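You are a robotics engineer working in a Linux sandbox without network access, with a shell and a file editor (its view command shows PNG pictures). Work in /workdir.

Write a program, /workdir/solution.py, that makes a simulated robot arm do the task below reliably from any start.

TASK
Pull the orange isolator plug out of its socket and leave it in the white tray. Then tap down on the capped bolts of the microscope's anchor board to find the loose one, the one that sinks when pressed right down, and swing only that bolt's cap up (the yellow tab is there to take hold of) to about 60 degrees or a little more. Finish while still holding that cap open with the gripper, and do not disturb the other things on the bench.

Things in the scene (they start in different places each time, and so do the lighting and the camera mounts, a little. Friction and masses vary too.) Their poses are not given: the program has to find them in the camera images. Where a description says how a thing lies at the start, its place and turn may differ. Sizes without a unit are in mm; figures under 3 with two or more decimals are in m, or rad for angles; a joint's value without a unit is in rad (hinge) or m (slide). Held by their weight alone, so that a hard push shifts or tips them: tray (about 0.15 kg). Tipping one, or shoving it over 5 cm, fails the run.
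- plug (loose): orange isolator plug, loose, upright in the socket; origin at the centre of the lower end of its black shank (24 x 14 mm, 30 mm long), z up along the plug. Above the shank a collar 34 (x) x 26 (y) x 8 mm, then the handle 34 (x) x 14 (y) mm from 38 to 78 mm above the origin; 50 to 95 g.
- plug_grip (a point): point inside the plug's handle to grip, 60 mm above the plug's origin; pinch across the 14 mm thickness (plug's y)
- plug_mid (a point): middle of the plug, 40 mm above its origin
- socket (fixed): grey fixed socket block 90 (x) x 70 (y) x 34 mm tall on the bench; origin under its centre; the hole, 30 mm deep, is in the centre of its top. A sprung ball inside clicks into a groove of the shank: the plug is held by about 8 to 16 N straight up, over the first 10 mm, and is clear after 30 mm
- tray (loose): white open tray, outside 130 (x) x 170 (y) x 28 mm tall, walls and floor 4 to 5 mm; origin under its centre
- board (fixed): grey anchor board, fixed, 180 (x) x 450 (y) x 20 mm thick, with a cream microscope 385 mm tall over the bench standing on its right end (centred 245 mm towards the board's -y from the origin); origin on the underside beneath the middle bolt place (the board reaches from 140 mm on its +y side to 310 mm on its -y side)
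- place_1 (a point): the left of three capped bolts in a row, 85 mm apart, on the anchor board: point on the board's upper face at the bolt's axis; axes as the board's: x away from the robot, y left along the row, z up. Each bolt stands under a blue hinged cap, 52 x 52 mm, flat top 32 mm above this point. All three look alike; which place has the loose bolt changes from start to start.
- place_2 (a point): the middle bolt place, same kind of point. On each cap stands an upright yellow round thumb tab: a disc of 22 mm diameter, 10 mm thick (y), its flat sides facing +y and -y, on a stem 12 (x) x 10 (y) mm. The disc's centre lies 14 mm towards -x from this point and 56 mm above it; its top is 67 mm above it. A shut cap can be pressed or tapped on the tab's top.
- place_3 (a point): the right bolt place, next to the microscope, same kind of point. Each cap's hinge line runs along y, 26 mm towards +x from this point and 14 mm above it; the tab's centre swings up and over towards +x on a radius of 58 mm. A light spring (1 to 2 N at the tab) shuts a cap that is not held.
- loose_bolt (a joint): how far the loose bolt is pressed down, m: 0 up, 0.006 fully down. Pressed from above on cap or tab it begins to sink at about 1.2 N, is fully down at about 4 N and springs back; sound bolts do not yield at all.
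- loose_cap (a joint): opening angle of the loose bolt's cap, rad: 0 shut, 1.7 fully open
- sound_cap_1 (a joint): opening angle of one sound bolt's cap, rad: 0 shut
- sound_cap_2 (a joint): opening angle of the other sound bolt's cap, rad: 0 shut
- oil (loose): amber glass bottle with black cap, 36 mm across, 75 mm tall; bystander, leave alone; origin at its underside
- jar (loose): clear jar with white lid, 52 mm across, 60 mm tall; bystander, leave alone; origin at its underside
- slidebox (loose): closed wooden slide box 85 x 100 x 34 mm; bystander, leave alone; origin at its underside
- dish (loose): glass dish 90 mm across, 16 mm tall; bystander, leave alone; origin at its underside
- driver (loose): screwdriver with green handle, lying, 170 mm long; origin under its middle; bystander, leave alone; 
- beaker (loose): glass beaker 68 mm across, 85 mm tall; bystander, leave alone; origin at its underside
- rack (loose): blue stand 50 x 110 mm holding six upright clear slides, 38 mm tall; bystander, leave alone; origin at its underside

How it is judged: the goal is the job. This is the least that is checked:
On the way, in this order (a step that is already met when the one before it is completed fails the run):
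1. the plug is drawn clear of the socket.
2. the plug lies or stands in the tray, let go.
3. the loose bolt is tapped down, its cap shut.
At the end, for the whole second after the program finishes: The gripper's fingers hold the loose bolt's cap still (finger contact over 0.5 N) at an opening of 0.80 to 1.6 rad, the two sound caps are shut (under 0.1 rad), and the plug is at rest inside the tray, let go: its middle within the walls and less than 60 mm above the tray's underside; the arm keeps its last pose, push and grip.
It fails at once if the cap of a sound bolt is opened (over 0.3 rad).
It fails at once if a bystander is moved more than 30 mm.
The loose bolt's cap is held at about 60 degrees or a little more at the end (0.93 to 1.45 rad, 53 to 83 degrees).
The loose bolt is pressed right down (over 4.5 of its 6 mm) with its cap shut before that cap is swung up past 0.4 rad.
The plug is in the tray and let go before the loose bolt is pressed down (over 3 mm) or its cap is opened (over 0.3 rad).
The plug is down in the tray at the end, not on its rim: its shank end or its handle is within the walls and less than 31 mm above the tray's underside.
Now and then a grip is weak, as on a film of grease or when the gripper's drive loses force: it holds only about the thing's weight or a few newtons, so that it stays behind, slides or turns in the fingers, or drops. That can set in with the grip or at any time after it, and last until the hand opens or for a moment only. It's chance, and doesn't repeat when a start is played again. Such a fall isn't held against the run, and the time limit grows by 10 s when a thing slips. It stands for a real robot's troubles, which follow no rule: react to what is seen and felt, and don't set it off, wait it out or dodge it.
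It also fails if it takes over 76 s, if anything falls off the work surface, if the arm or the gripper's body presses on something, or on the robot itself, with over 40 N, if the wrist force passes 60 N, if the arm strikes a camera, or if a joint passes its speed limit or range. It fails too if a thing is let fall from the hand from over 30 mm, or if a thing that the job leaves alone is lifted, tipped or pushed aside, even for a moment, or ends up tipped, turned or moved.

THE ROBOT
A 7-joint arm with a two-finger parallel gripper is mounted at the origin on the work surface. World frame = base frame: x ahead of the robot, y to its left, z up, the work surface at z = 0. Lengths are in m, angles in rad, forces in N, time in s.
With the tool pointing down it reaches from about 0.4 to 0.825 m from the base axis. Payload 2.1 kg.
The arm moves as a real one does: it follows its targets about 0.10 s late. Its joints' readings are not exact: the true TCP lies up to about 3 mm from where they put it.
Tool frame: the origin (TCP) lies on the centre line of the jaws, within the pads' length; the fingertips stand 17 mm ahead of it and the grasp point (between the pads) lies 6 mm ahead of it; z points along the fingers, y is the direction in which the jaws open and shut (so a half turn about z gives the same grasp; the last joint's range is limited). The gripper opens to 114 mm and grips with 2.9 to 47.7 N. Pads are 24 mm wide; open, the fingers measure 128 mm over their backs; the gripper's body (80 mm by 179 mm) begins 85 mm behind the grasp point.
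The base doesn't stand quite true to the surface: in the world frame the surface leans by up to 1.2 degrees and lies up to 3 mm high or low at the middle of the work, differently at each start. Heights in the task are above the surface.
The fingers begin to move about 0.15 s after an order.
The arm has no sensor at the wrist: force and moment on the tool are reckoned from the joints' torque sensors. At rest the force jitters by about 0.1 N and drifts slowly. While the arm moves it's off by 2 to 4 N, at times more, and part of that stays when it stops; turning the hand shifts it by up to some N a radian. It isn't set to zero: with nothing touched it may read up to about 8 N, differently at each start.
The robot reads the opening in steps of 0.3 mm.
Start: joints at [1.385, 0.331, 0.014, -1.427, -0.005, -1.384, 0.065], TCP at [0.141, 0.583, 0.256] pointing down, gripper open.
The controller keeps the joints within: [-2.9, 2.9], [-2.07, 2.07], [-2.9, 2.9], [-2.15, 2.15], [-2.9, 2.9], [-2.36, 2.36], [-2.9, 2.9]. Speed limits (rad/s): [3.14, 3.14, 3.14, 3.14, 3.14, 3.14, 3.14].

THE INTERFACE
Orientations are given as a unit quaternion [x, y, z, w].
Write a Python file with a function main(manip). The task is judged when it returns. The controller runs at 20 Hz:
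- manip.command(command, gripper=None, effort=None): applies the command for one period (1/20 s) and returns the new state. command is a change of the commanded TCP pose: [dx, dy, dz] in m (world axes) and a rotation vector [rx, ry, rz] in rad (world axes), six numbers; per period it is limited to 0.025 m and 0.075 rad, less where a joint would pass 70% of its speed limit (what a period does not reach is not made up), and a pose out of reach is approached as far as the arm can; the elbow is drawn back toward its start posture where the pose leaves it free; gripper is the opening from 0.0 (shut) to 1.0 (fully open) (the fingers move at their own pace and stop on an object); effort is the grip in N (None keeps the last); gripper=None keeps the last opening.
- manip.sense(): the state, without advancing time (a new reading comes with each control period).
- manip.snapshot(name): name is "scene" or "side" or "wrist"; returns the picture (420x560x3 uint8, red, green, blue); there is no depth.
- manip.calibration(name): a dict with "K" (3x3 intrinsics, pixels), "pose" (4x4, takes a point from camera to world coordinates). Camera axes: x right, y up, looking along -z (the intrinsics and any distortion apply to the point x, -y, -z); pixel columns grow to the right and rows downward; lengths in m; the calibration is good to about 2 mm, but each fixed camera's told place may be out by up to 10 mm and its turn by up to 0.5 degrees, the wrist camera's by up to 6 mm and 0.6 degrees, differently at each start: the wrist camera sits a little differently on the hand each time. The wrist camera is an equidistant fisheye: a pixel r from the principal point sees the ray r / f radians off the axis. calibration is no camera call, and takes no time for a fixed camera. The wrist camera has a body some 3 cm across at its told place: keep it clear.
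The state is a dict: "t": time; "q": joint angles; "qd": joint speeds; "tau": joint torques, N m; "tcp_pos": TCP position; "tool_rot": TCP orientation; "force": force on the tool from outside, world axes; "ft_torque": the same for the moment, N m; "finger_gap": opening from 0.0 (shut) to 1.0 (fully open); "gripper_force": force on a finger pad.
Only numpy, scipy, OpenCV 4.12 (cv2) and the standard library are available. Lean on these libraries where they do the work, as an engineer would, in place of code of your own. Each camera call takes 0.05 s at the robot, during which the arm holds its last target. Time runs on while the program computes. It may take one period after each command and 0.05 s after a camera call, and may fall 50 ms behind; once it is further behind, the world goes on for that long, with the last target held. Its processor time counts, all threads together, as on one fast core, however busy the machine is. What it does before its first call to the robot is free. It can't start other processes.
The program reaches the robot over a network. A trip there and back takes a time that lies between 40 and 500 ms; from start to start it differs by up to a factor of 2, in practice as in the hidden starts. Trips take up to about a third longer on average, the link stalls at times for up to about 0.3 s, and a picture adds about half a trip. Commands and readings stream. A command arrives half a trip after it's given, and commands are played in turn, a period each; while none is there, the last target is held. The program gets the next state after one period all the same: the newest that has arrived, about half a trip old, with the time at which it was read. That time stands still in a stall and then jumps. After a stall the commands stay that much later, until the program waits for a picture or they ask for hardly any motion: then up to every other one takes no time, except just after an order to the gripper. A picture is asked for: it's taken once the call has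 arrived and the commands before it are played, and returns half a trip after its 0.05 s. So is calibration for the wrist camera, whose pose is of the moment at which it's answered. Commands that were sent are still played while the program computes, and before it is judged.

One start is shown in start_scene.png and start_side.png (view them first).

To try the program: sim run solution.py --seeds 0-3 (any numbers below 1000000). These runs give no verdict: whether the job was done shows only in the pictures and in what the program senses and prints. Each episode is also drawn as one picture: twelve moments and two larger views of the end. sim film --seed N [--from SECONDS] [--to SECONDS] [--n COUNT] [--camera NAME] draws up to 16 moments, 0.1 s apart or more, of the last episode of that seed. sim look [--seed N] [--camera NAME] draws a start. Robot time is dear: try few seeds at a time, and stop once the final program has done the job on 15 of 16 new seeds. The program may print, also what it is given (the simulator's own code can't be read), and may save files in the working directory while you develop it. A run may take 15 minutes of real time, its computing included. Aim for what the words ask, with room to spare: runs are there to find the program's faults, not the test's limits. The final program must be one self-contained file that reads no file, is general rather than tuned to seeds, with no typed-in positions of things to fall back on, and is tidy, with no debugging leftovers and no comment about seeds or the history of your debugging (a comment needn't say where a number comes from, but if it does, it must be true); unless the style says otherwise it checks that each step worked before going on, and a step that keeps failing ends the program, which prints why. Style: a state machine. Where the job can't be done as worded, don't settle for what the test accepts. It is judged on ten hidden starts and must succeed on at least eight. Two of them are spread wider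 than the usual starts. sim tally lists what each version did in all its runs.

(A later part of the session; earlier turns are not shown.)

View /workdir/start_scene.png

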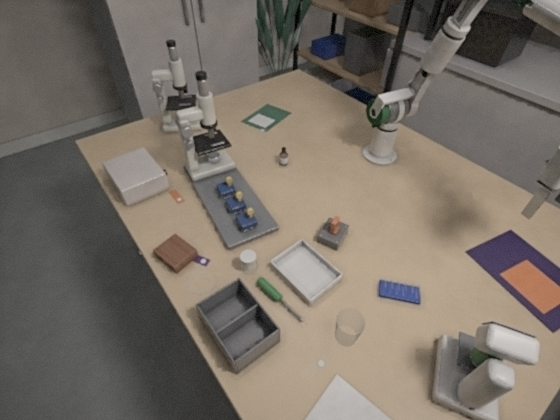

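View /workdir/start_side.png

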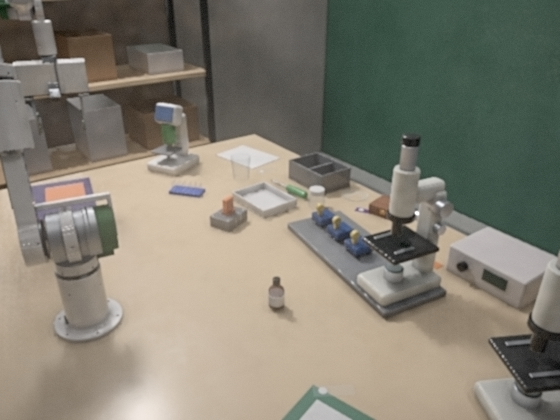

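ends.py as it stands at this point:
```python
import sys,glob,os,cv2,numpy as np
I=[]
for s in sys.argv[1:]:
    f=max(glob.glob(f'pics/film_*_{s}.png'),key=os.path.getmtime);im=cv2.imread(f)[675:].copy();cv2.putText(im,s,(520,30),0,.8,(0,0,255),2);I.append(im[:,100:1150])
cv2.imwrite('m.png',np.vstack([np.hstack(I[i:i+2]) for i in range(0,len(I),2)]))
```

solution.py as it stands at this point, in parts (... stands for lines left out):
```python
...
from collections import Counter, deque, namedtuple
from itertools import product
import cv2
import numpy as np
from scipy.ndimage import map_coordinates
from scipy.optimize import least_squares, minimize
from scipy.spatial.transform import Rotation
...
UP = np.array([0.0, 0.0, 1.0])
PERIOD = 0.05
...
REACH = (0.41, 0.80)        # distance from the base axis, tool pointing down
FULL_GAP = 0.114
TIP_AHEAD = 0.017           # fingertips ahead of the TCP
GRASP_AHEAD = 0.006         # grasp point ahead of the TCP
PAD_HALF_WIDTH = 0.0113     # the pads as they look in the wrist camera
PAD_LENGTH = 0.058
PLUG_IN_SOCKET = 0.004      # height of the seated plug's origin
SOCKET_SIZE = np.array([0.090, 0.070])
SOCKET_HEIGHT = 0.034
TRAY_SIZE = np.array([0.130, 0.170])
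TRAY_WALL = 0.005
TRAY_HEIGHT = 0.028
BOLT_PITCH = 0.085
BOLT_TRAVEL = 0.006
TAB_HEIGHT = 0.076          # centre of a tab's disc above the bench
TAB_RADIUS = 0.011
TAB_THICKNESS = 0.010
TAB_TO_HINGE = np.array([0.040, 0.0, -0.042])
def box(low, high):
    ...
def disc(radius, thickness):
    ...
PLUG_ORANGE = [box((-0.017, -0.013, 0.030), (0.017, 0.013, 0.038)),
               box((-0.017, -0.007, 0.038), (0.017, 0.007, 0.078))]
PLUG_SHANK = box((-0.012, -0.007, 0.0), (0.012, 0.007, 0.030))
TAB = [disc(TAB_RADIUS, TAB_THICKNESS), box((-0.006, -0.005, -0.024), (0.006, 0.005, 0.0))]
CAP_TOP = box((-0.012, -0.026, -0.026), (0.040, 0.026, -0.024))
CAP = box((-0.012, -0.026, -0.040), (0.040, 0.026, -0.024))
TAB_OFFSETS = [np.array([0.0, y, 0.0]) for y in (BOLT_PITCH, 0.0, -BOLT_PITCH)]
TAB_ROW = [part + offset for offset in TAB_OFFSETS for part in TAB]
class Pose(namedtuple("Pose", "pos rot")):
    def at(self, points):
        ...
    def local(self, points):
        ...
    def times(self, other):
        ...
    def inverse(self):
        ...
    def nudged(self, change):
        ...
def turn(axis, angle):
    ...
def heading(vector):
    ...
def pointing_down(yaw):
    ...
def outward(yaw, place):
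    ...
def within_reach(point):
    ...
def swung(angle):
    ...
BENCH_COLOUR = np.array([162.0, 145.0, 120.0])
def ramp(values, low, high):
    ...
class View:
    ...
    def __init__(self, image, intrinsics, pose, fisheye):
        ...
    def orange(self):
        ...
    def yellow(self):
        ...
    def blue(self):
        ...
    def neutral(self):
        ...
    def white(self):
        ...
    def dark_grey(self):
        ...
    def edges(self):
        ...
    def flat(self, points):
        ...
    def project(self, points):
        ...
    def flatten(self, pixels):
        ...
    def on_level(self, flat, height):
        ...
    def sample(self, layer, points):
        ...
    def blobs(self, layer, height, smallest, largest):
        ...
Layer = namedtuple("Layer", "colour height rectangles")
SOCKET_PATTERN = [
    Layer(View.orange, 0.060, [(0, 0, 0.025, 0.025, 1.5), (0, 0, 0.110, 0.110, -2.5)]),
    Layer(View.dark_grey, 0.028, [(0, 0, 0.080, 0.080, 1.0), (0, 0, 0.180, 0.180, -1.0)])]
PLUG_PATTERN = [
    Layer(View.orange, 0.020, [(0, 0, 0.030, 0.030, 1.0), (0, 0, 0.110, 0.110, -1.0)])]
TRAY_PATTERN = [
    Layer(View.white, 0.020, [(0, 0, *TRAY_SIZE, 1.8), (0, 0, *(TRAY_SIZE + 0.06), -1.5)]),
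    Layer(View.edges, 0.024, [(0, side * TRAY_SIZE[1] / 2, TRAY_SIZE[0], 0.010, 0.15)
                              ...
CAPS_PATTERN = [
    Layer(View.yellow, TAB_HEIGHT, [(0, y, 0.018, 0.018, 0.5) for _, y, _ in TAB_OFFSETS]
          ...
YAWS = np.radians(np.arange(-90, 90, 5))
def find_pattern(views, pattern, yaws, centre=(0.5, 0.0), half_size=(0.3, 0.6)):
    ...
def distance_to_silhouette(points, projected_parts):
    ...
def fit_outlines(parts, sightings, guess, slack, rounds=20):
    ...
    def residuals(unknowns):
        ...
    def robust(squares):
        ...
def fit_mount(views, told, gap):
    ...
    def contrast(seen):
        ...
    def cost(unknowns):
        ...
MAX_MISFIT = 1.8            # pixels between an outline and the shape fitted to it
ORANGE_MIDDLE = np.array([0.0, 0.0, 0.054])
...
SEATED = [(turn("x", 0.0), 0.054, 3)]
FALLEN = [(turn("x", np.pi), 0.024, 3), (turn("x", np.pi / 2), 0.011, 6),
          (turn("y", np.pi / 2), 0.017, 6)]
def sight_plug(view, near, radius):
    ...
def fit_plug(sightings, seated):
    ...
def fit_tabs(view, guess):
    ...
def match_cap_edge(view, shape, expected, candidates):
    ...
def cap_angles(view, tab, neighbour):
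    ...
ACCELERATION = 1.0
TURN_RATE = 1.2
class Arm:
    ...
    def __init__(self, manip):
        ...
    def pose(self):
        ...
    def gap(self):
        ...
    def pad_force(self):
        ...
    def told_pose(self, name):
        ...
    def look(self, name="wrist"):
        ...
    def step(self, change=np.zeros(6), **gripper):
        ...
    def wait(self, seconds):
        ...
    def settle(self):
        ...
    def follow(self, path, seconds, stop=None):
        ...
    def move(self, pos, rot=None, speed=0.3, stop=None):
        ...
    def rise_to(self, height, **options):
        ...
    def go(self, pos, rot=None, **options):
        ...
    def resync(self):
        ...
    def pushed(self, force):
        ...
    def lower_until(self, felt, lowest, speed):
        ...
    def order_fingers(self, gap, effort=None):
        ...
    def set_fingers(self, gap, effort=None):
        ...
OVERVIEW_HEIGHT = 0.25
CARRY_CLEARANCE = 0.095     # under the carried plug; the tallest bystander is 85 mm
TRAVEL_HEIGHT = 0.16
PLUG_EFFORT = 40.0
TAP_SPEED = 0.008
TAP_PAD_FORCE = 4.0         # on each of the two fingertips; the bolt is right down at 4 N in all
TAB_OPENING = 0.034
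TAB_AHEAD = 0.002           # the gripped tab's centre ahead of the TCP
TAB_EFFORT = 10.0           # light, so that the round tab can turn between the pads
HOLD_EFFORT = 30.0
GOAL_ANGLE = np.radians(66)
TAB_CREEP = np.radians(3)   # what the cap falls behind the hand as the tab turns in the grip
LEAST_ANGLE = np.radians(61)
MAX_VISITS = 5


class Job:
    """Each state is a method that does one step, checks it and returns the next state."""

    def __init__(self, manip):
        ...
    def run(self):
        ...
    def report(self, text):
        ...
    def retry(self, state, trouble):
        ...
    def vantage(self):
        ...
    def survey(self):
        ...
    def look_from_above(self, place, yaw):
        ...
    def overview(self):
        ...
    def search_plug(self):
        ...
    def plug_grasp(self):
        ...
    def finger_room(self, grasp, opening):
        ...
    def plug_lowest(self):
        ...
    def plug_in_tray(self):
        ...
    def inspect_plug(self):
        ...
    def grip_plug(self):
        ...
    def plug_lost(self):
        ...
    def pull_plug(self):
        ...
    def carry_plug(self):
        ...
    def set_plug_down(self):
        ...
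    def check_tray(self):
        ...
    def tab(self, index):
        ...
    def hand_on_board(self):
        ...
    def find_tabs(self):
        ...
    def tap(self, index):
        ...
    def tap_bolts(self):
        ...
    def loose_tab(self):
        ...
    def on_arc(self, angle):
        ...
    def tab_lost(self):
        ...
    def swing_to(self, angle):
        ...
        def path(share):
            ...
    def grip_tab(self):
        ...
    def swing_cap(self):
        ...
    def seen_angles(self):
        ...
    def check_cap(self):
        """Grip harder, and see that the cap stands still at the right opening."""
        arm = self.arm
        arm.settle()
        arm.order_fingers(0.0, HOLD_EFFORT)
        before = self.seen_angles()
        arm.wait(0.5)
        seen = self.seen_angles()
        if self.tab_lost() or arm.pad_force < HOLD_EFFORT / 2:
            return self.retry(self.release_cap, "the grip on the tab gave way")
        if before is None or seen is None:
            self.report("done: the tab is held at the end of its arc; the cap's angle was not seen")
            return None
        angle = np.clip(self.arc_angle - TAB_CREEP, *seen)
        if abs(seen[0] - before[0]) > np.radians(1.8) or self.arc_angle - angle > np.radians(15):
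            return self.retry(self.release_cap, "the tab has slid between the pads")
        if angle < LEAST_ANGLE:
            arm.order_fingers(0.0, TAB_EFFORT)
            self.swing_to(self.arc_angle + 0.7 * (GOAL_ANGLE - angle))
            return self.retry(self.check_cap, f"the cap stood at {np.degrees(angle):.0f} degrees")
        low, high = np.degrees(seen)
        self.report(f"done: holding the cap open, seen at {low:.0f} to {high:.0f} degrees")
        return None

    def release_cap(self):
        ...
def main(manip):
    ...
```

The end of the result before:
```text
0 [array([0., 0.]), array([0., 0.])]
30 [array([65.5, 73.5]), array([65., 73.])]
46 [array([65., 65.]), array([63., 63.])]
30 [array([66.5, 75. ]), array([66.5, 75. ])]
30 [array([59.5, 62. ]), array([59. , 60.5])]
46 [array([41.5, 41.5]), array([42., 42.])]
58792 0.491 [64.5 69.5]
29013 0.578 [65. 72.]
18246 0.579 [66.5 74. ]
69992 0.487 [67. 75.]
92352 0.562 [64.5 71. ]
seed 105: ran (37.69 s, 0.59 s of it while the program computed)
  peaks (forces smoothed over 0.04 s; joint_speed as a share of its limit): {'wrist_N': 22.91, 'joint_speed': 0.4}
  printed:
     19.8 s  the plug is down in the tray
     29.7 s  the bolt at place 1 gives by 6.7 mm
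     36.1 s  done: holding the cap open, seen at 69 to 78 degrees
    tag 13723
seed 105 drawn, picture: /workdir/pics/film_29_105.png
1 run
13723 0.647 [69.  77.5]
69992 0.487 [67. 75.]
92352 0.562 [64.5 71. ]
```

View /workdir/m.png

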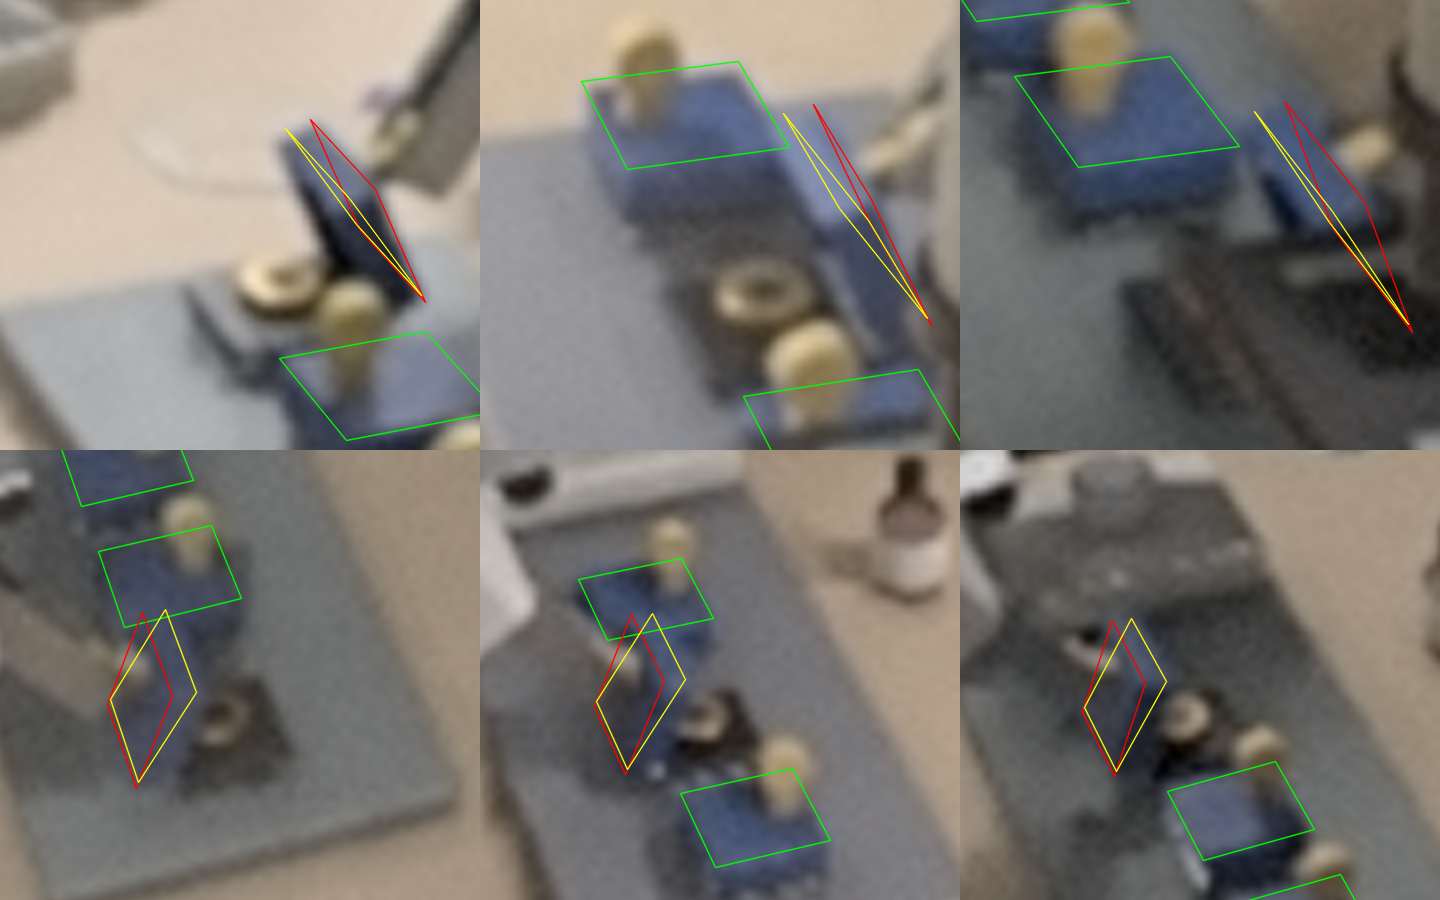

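```bash
cd /workdir; python3 - <<'E'
s=open('solution.py').read()
def rep(a,b):
    global s
    assert s.count(a)==1,a
    s=s.replace(a,b)
rep("LEAST_ANGLE = np.radians(61)","LEAST_ANGLE = np.radians(64)    # as seen by the wrist camera, which is good to about 5 degrees")
rep("self.arc_angle + 0.7 * (GOAL_ANGLE - angle))","self.arc_angle + np.radians(5))")
rep('f"the cap stood at {np.degrees(angle):.0f} degrees"','"the cap was not open far enough"')
open('solution.py','w').write(s)
E
awk 'length>100' solution.py; grep -n -i "seed\|debug\|pickle\|open(" solution.py; sim run solution.py --seeds 200-205 | grep -v drawn; python3 ends.py 200 201 202 203 204 205
```

View /workdir/m.png

```text
seed 200: ran (37.16 s, 0.56 s of it while the program computed)
  peaks (forces smoothed over 0.04 s; joint_speed as a share of its limit): {'wrist_N': 17.67, 'joint_speed': 0.21}
  printed:
     19.3 s  the plug is down in the tray
     29.1 s  the bolt at place 1 gives by 6.7 mm
     35.8 s  done: holding the cap open, seen at 68 to 76 degrees
seed 201: ran (43.71 s, 0.57 s of it while the program computed)
  peaks (forces smoothed over 0.04 s; joint_speed as a share of its limit): {'wrist_N': 20.81, 'joint_speed': 0.28}
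  printed:
     19.4 s  the plug is down in the tray
     28.6 s  the bolt at place 1 gives by 0.3 mm
     31.8 s  the bolt at place 2 gives by 0.4 mm
     35.8 s  the bolt at place 3 gives by 6.8 mm
     42.4 s  done: holding the cap open, seen at 71 to 80 degrees
seed 202: ran (39.7 s, 0.57 s of it while the program computed)
  peaks (forces smoothed over 0.04 s; joint_speed as a share of its limit): {'wrist_N': 23.99, 'joint_speed': 0.4}
  printed:
     21.6 s  the plug is down in the tray
     31.7 s  the bolt at place 1 gives by 6.7 mm
     38.4 s  done: holding the cap open, seen at 69 to 78 degrees
seed 203: ran (37.28 s, 0.58 s of it while the program computed)
  peaks (forces smoothed over 0.04 s; joint_speed as a share of its limit): {'wrist_N': 24.91, 'joint_speed': 0.25}
  printed:
     19.1 s  the plug is down in the tray
     29.5 s  the bolt at place 1 gives by 6.7 mm
     36.0 s  done: holding the cap open, seen at 68 to 76 degrees
seed 204: ran (44.45 s, 0.58 s of it while the program computed)
  peaks (forces smoothed over 0.04 s; joint_speed as a share of its limit): {'wrist_N': 20.96, 'joint_speed': 0.33}
  printed:
     19.5 s  the plug is down in the tray
     29.4 s  the bolt at place 1 gives by 0.4 mm
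     32.6 s  the bolt at place 2 gives by 0.5 mm
     36.7 s  the bolt at place 3 gives by 6.8 mm
     43.1 s  done: holding the cap open, seen at 69 to 78 degrees
seed 205: ran (45.51 s, 0.61 s of it while the program computed)
  peaks (forces smoothed over 0.04 s; joint_speed as a share of its limit): {'wrist_N': 20.98, 'joint_speed': 0.41}
  printed:
     19.5 s  the plug is down in the tray
     30.2 s  the bolt at place 1 gives by 0.4 mm
     33.5 s  the bolt at place 2 gives by 0.4 mm
     37.8 s  the bolt at place 3 gives by 6.7 mm
     44.2 s  done: holding the cap open, seen at 69 to 78 degrees
6 run
```

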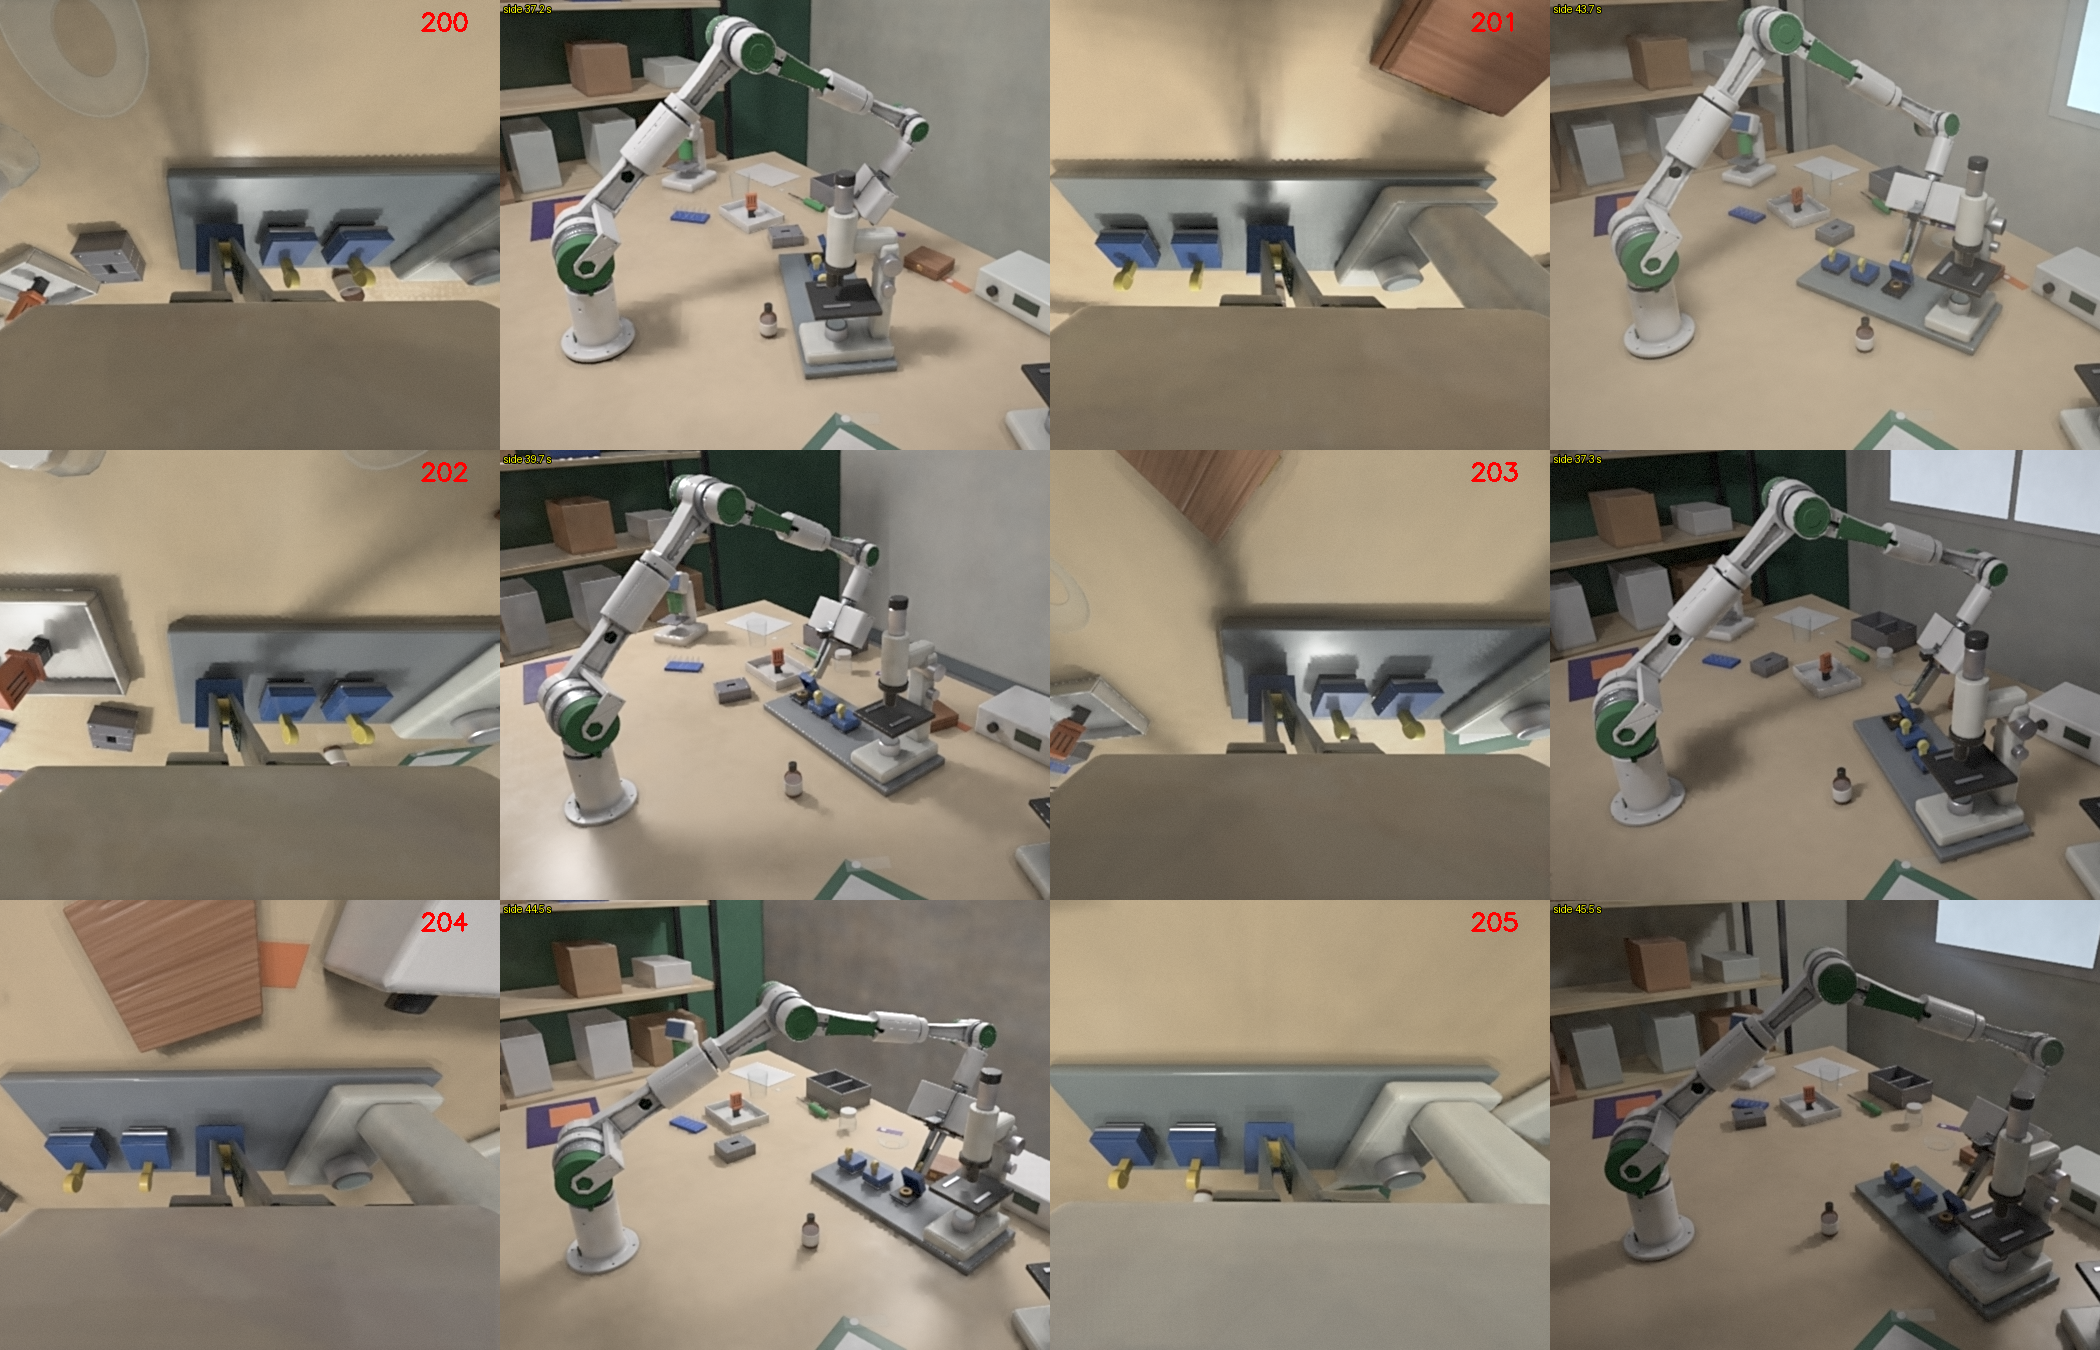

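```bash
cd /workdir; sim run solution.py --seeds 206-210 | grep -v drawn; python3 ends.py 206 207 208 209 210 210
```

View /workdir/m.png

```text
seed 206: ran (40.47 s, 0.58 s of it while the program computed)
  peaks (forces smoothed over 0.04 s; joint_speed as a share of its limit): {'wrist_N': 16.1, 'joint_speed': 0.4}
  printed:
     20.0 s  the plug is down in the tray
     28.9 s  the bolt at place 1 gives by 0.5 mm
     32.8 s  the bolt at place 2 gives by 6.8 mm
     39.1 s  done: holding the cap open, seen at 68 to 76 degrees
seed 207: ran (43.44 s, 0.62 s of it while the program computed)
  peaks (forces smoothed over 0.04 s; joint_speed as a share of its limit): {'wrist_N': 19.7, 'joint_speed': 0.33}
  printed:
     19.6 s  the plug is down in the tray
     28.4 s  the bolt at place 1 gives by 0.4 mm
     31.5 s  the bolt at place 2 gives by 0.5 mm
     35.7 s  the bolt at place 3 gives by 6.5 mm
     42.1 s  done: holding the cap open, seen at 69 to 78 degrees
seed 208: ran (43.23 s, 0.59 s of it while the program computed)
  peaks (forces smoothed over 0.04 s; joint_speed as a share of its limit): {'wrist_N': 20.78, 'joint_speed': 0.36}
  printed:
     20.8 s  the plug is down in the tray
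     30.8 s  the bolt at place 1 gives by 0.2 mm
     35.1 s  the bolt at place 2 gives by 6.7 mm
     41.9 s  done: holding the cap open, seen at 70 to 79 degrees
seed 209: ran (41.79 s, 0.59 s of it while the program computed)
  peaks (forces smoothed over 0.04 s; joint_speed as a share of its limit): {'wrist_N': 23.63, 'joint_speed': 0.31}
  printed:
     20.5 s  the plug is down in the tray
     30.3 s  the bolt at place 1 gives by 0.5 mm
     33.9 s  the bolt at place 2 gives by 6.6 mm
     40.4 s  done: holding the cap open, seen at 70 to 78 degrees
seed 210: ran (40.08 s, 0.59 s of it while the program computed)
  peaks (forces smoothed over 0.04 s; joint_speed as a share of its limit): {'wrist_N': 17.16, 'joint_speed': 0.34}
  printed:
     19.1 s  the plug is down in the tray
     28.0 s  the bolt at place 1 gives by 0.4 mm
     32.2 s  the bolt at place 2 gives by 6.8 mm
     38.7 s  done: holding the cap open, seen at 68 to 76 degrees
5 run
```

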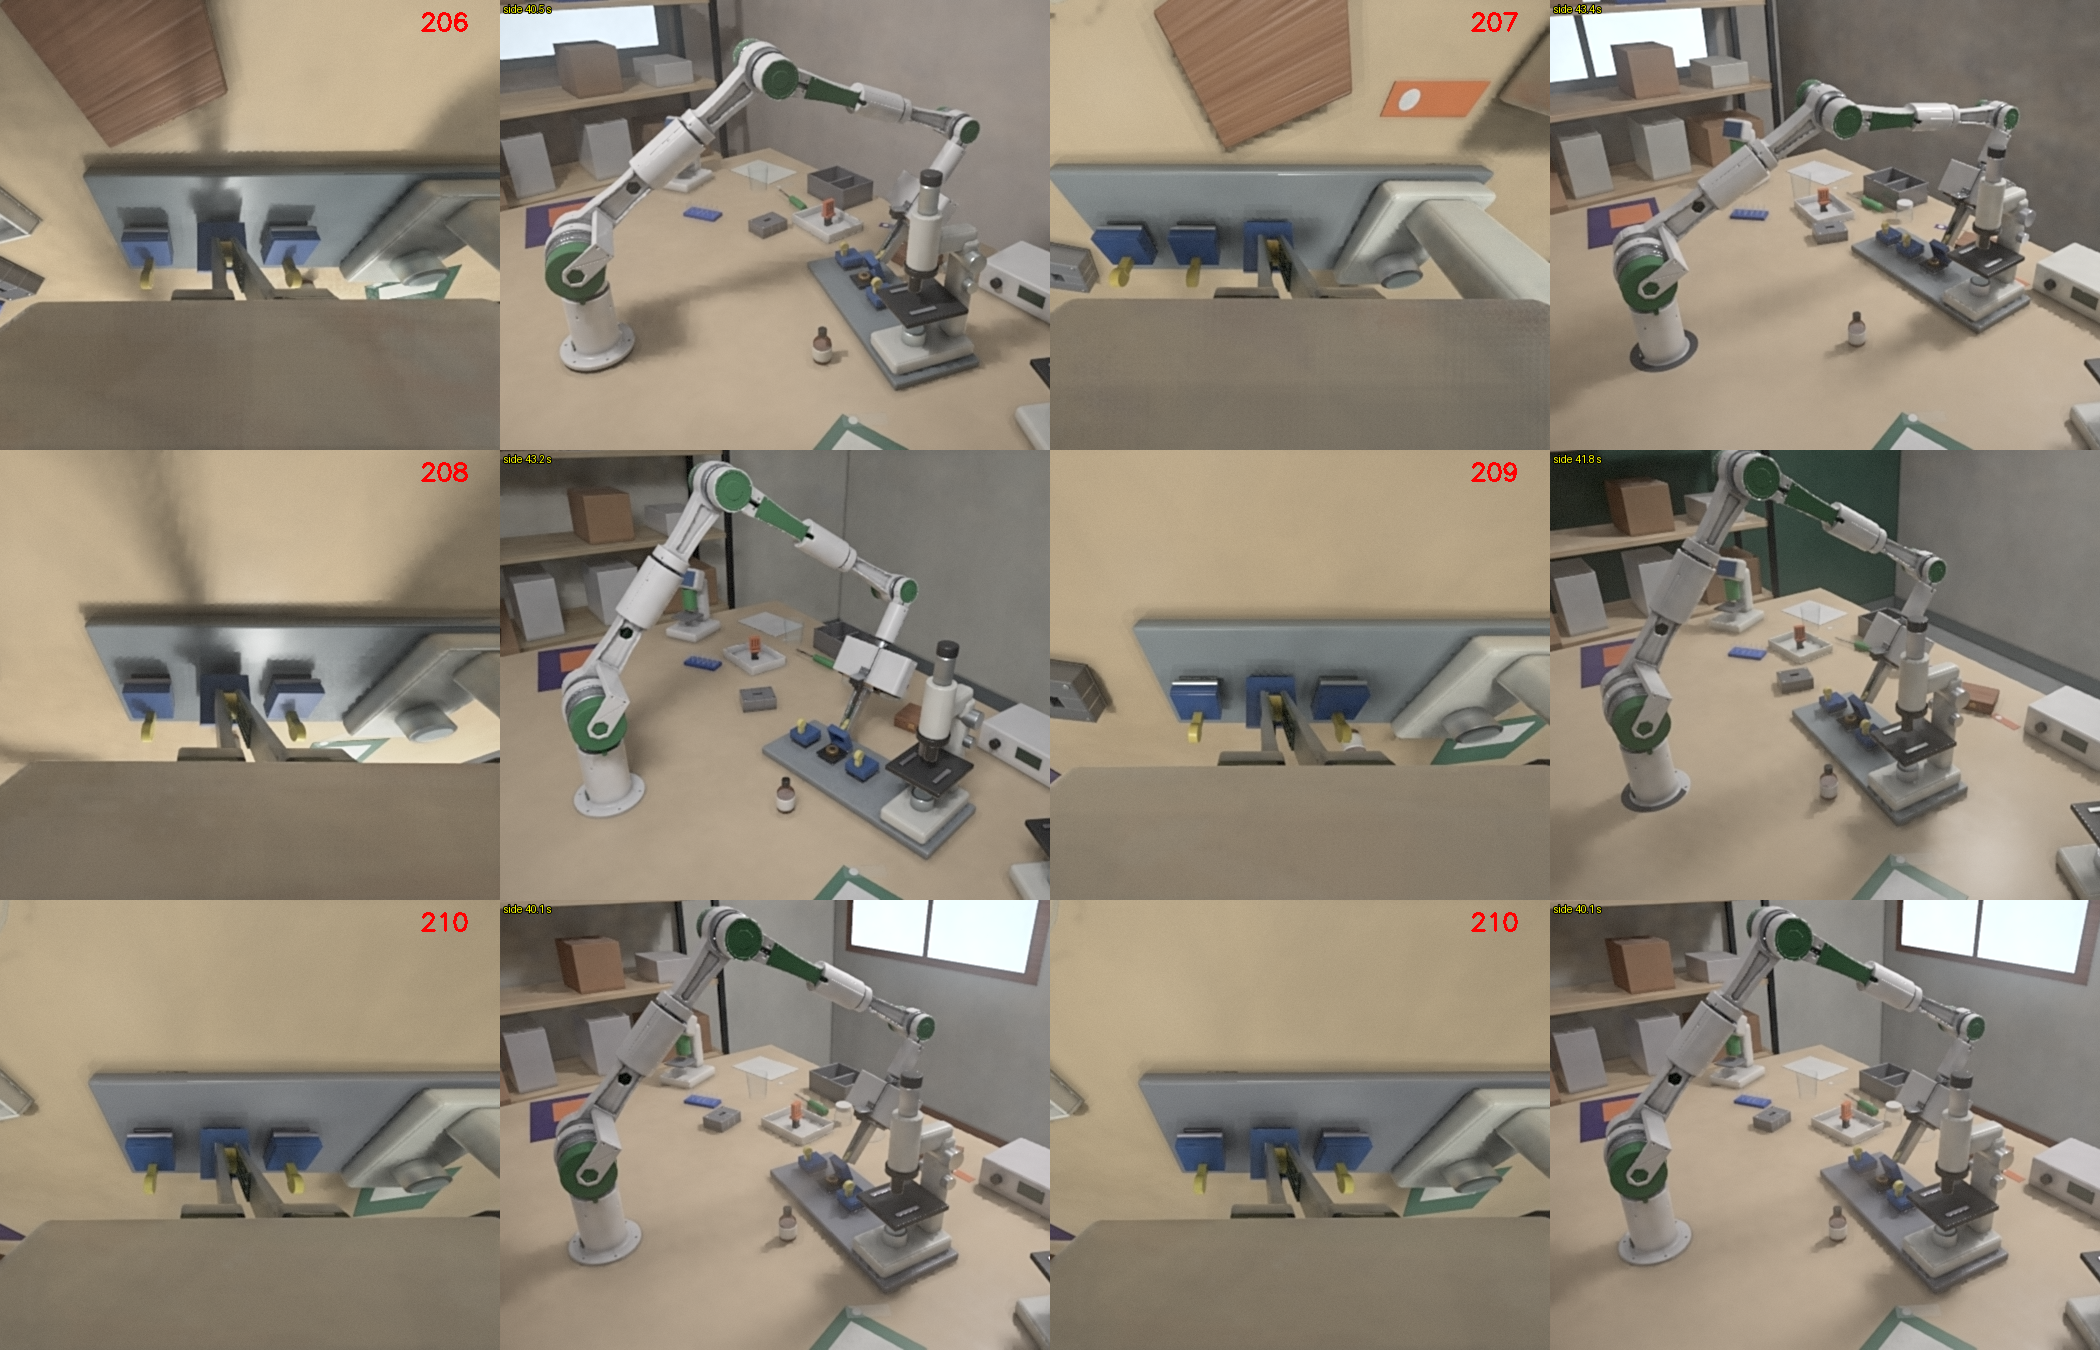

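```bash
cd /workdir; sim run solution.py --seeds 211-215 | grep -v drawn; python3 ends.py 211 212 213 214 215 215; sim tally
```

View /workdir/m.png

```text
seed 211: ran (45.76 s, 0.56 s of it while the program computed)
  peaks (forces smoothed over 0.04 s; joint_speed as a share of its limit): {'wrist_N': 15.2, 'joint_speed': 0.36}
  printed:
     20.4 s  the plug is down in the tray
     30.2 s  the bolt at place 1 gives by 0.4 mm
     33.4 s  the bolt at place 2 gives by 0.5 mm
     37.8 s  the bolt at place 3 gives by 6.6 mm
     44.4 s  done: holding the cap open, seen at 68 to 77 degrees
seed 212: ran (43.52 s, 0.55 s of it while the program computed)
  peaks (forces smoothed over 0.04 s; joint_speed as a share of its limit): {'wrist_N': 16.54, 'joint_speed': 0.39}
  printed:
     18.7 s  the plug is down in the tray
     28.0 s  the bolt at place 1 gives by 0.4 mm
     31.5 s  the bolt at place 2 gives by 0.4 mm
     35.7 s  the bolt at place 3 gives by 6.6 mm
     42.2 s  done: holding the cap open, seen at 66 to 74 degrees
seed 213: ran (38.18 s, 0.55 s of it while the program computed)
  peaks (forces smoothed over 0.04 s; joint_speed as a share of its limit): {'wrist_N': 18.47, 'joint_speed': 0.37}
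  printed:
     20.1 s  the plug is down in the tray
     30.3 s  the bolt at place 1 gives by 6.7 mm
     36.9 s  done: holding the cap open, seen at 65 to 72 degrees
seed 214: ran (45.7 s, 0.59 s of it while the program computed)
  peaks (forces smoothed over 0.04 s; joint_speed as a share of its limit): {'wrist_N': 25.46, 'joint_speed': 0.44}
  printed:
     19.8 s  the plug is down in the tray
     30.2 s  the bolt at place 1 gives by 0.5 mm
     33.7 s  the bolt at place 2 gives by 0.5 mm
     37.8 s  the bolt at place 3 gives by 6.7 mm
     44.3 s  done: holding the cap open, seen at 69 to 78 degrees
seed 215: ran (41.27 s, 0.57 s of it while the program computed)
  peaks (forces smoothed over 0.04 s; joint_speed as a share of its limit): {'wrist_N': 25.51, 'joint_speed': 0.44}
  printed:
     21.2 s  the plug is down in the tray
     29.5 s  the bolt at place 1 gives by 0.4 mm
     33.4 s  the bolt at place 2 gives by 6.5 mm
     39.9 s  done: holding the cap open, seen at 68 to 76 degrees
5 run
version 1, probe0.py: 1 runs, on seeds 0; peak wrist force 0 N, highest fall 0 mm, largest shift of a thing to be left alone 0 mm
version 2, probe1.py: 1 runs, on seeds 0; peak wrist force 1 N, highest fall 0 mm, largest shift of a thing to be left alone 0 mm
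version 3, dbg.py: 1 runs, on seeds 0; peak wrist force 22 N, highest fall 0 mm, largest shift of a thing to be left alone 0 mm
version 4, dbg.py: 3 runs, on seeds 1,4,8; peak wrist force 24 N, highest fall 0 mm, largest shift of a thing to be left alone 0 mm
version 5, exp.py: 1 runs, on seeds 0; peak wrist force 13 N, highest fall 0 mm, largest shift of a thing to be left alone 0 mm
version 6, dbg.py: 3 runs, on seeds 2,13,20; peak wrist force 22 N, highest fall 0 mm, largest shift of a thing to be left alone 0 mm
version 7, drop.py: 3 runs, on seeds 3,5,7; peak wrist force 13 N, highest fall 65 mm, largest shift of a thing to be left alone 0 mm
version 8, drop.py: 3 runs, on seeds 5-6,9; peak wrist force 25 N, highest fall 62 mm, largest shift of a thing to be left alone 0 mm
version 9, dbg.py: 2 runs, on seeds 9,19; peak wrist force 22 N, highest fall 0 mm, largest shift of a thing to be left alone 0 mm
version 10, solution.py: 10 runs, on seeds 100-109; peak wrist force 23 N, highest fall 0 mm, largest shift of a thing to be left alone 0 mm
version 11, dbg.py: 1 runs, on seeds 105; peak wrist force 23 N, highest fall 0 mm, largest shift of a thing to be left alone 0 mm
version 12, solution.py as it stands: 16 runs, on seeds 200-215; peak wrist force 26 N, highest fall 0 mm, largest shift of a thing to be left alone 0 mm
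```

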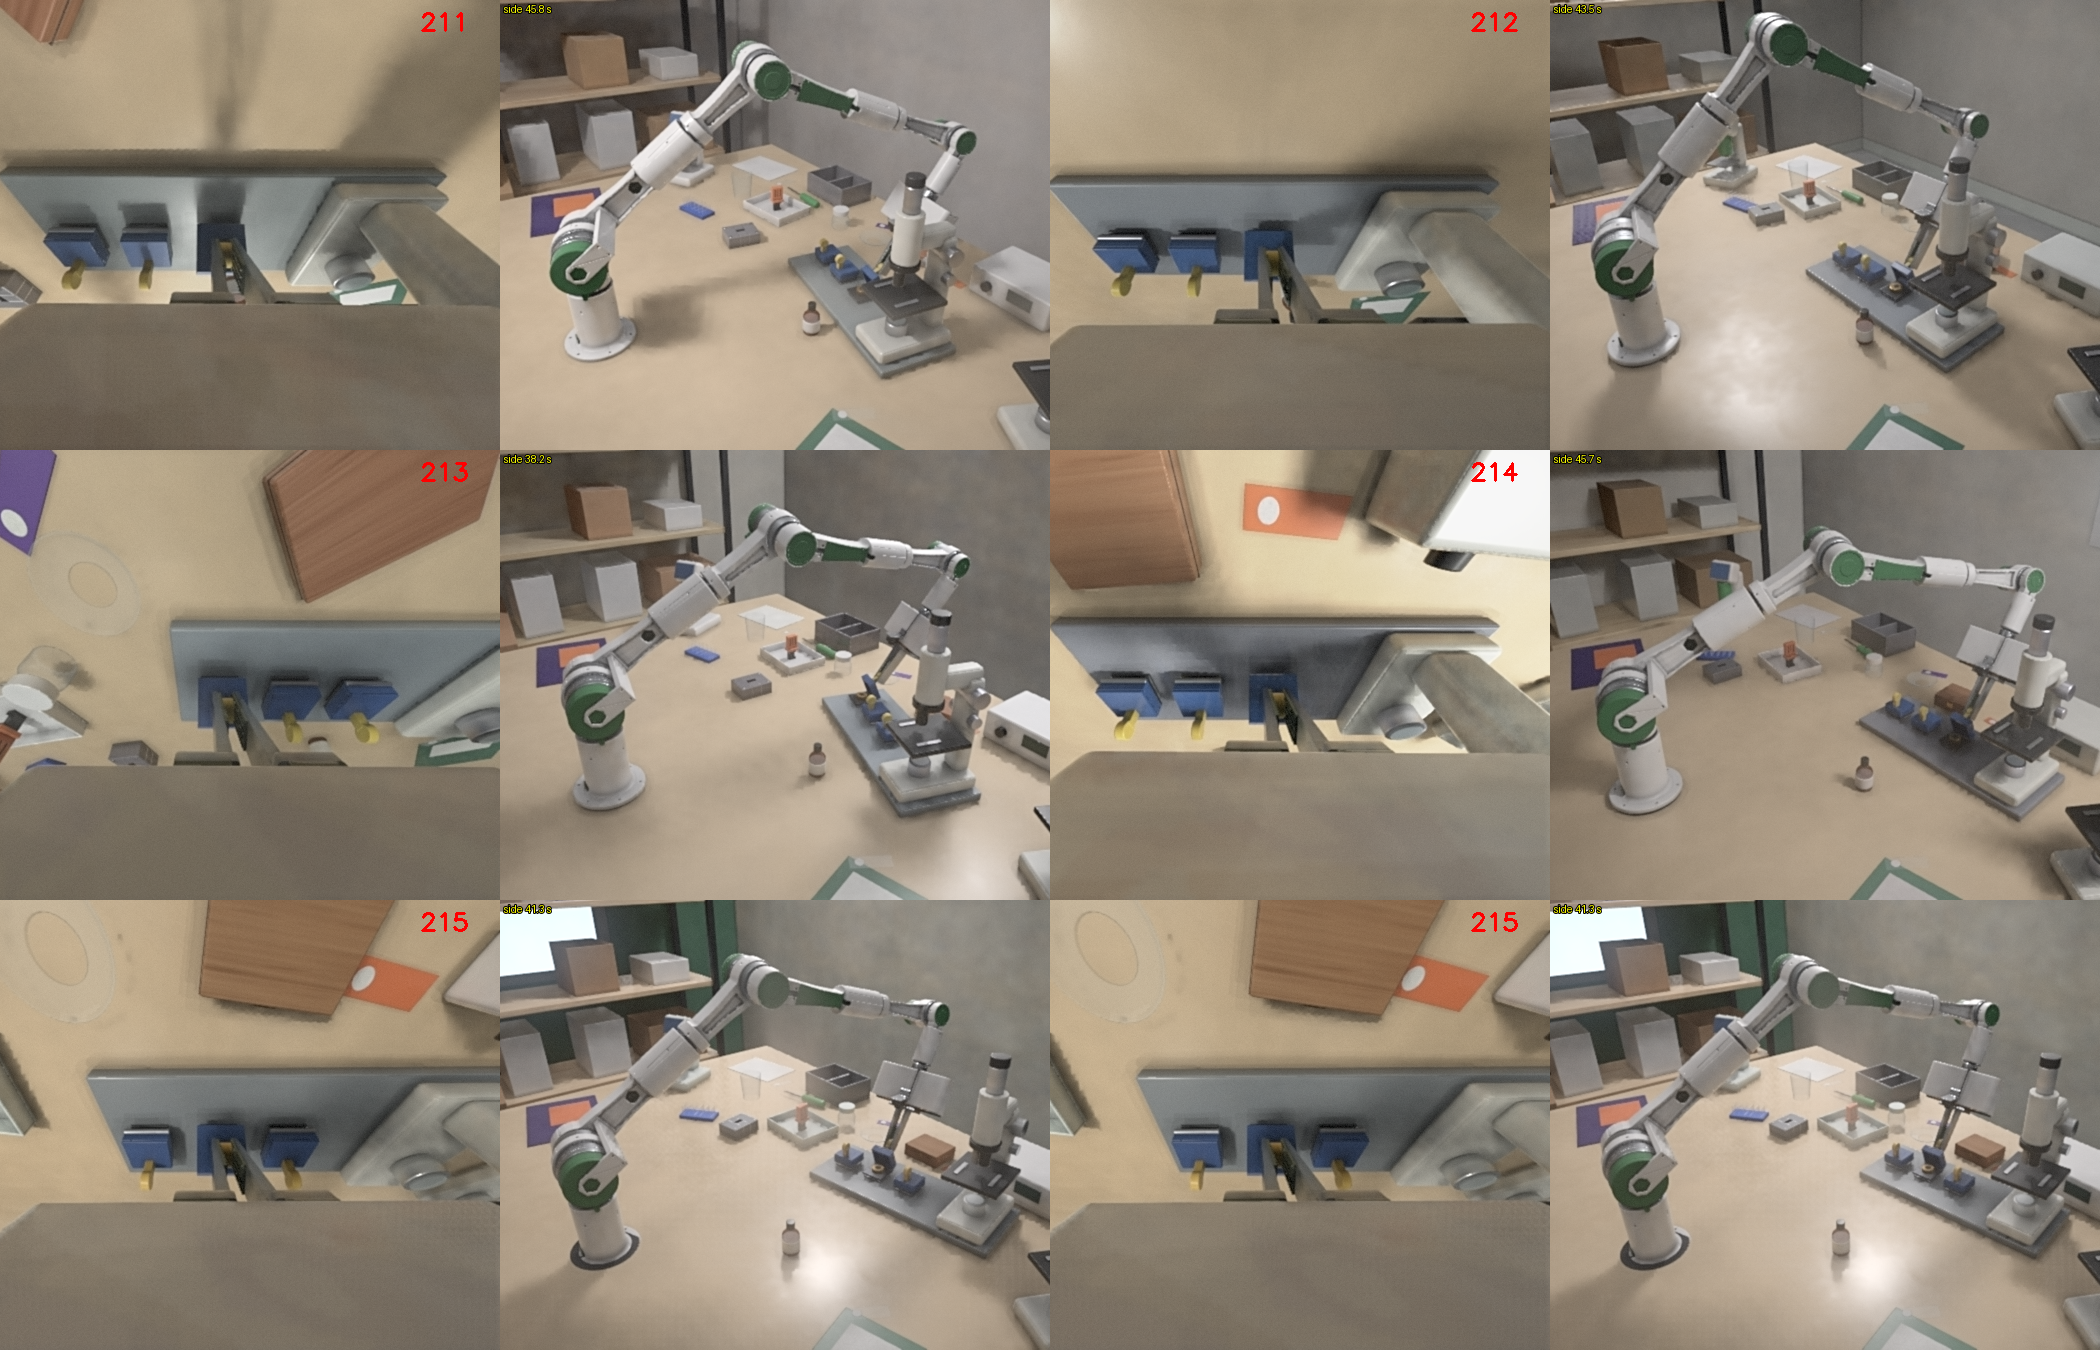

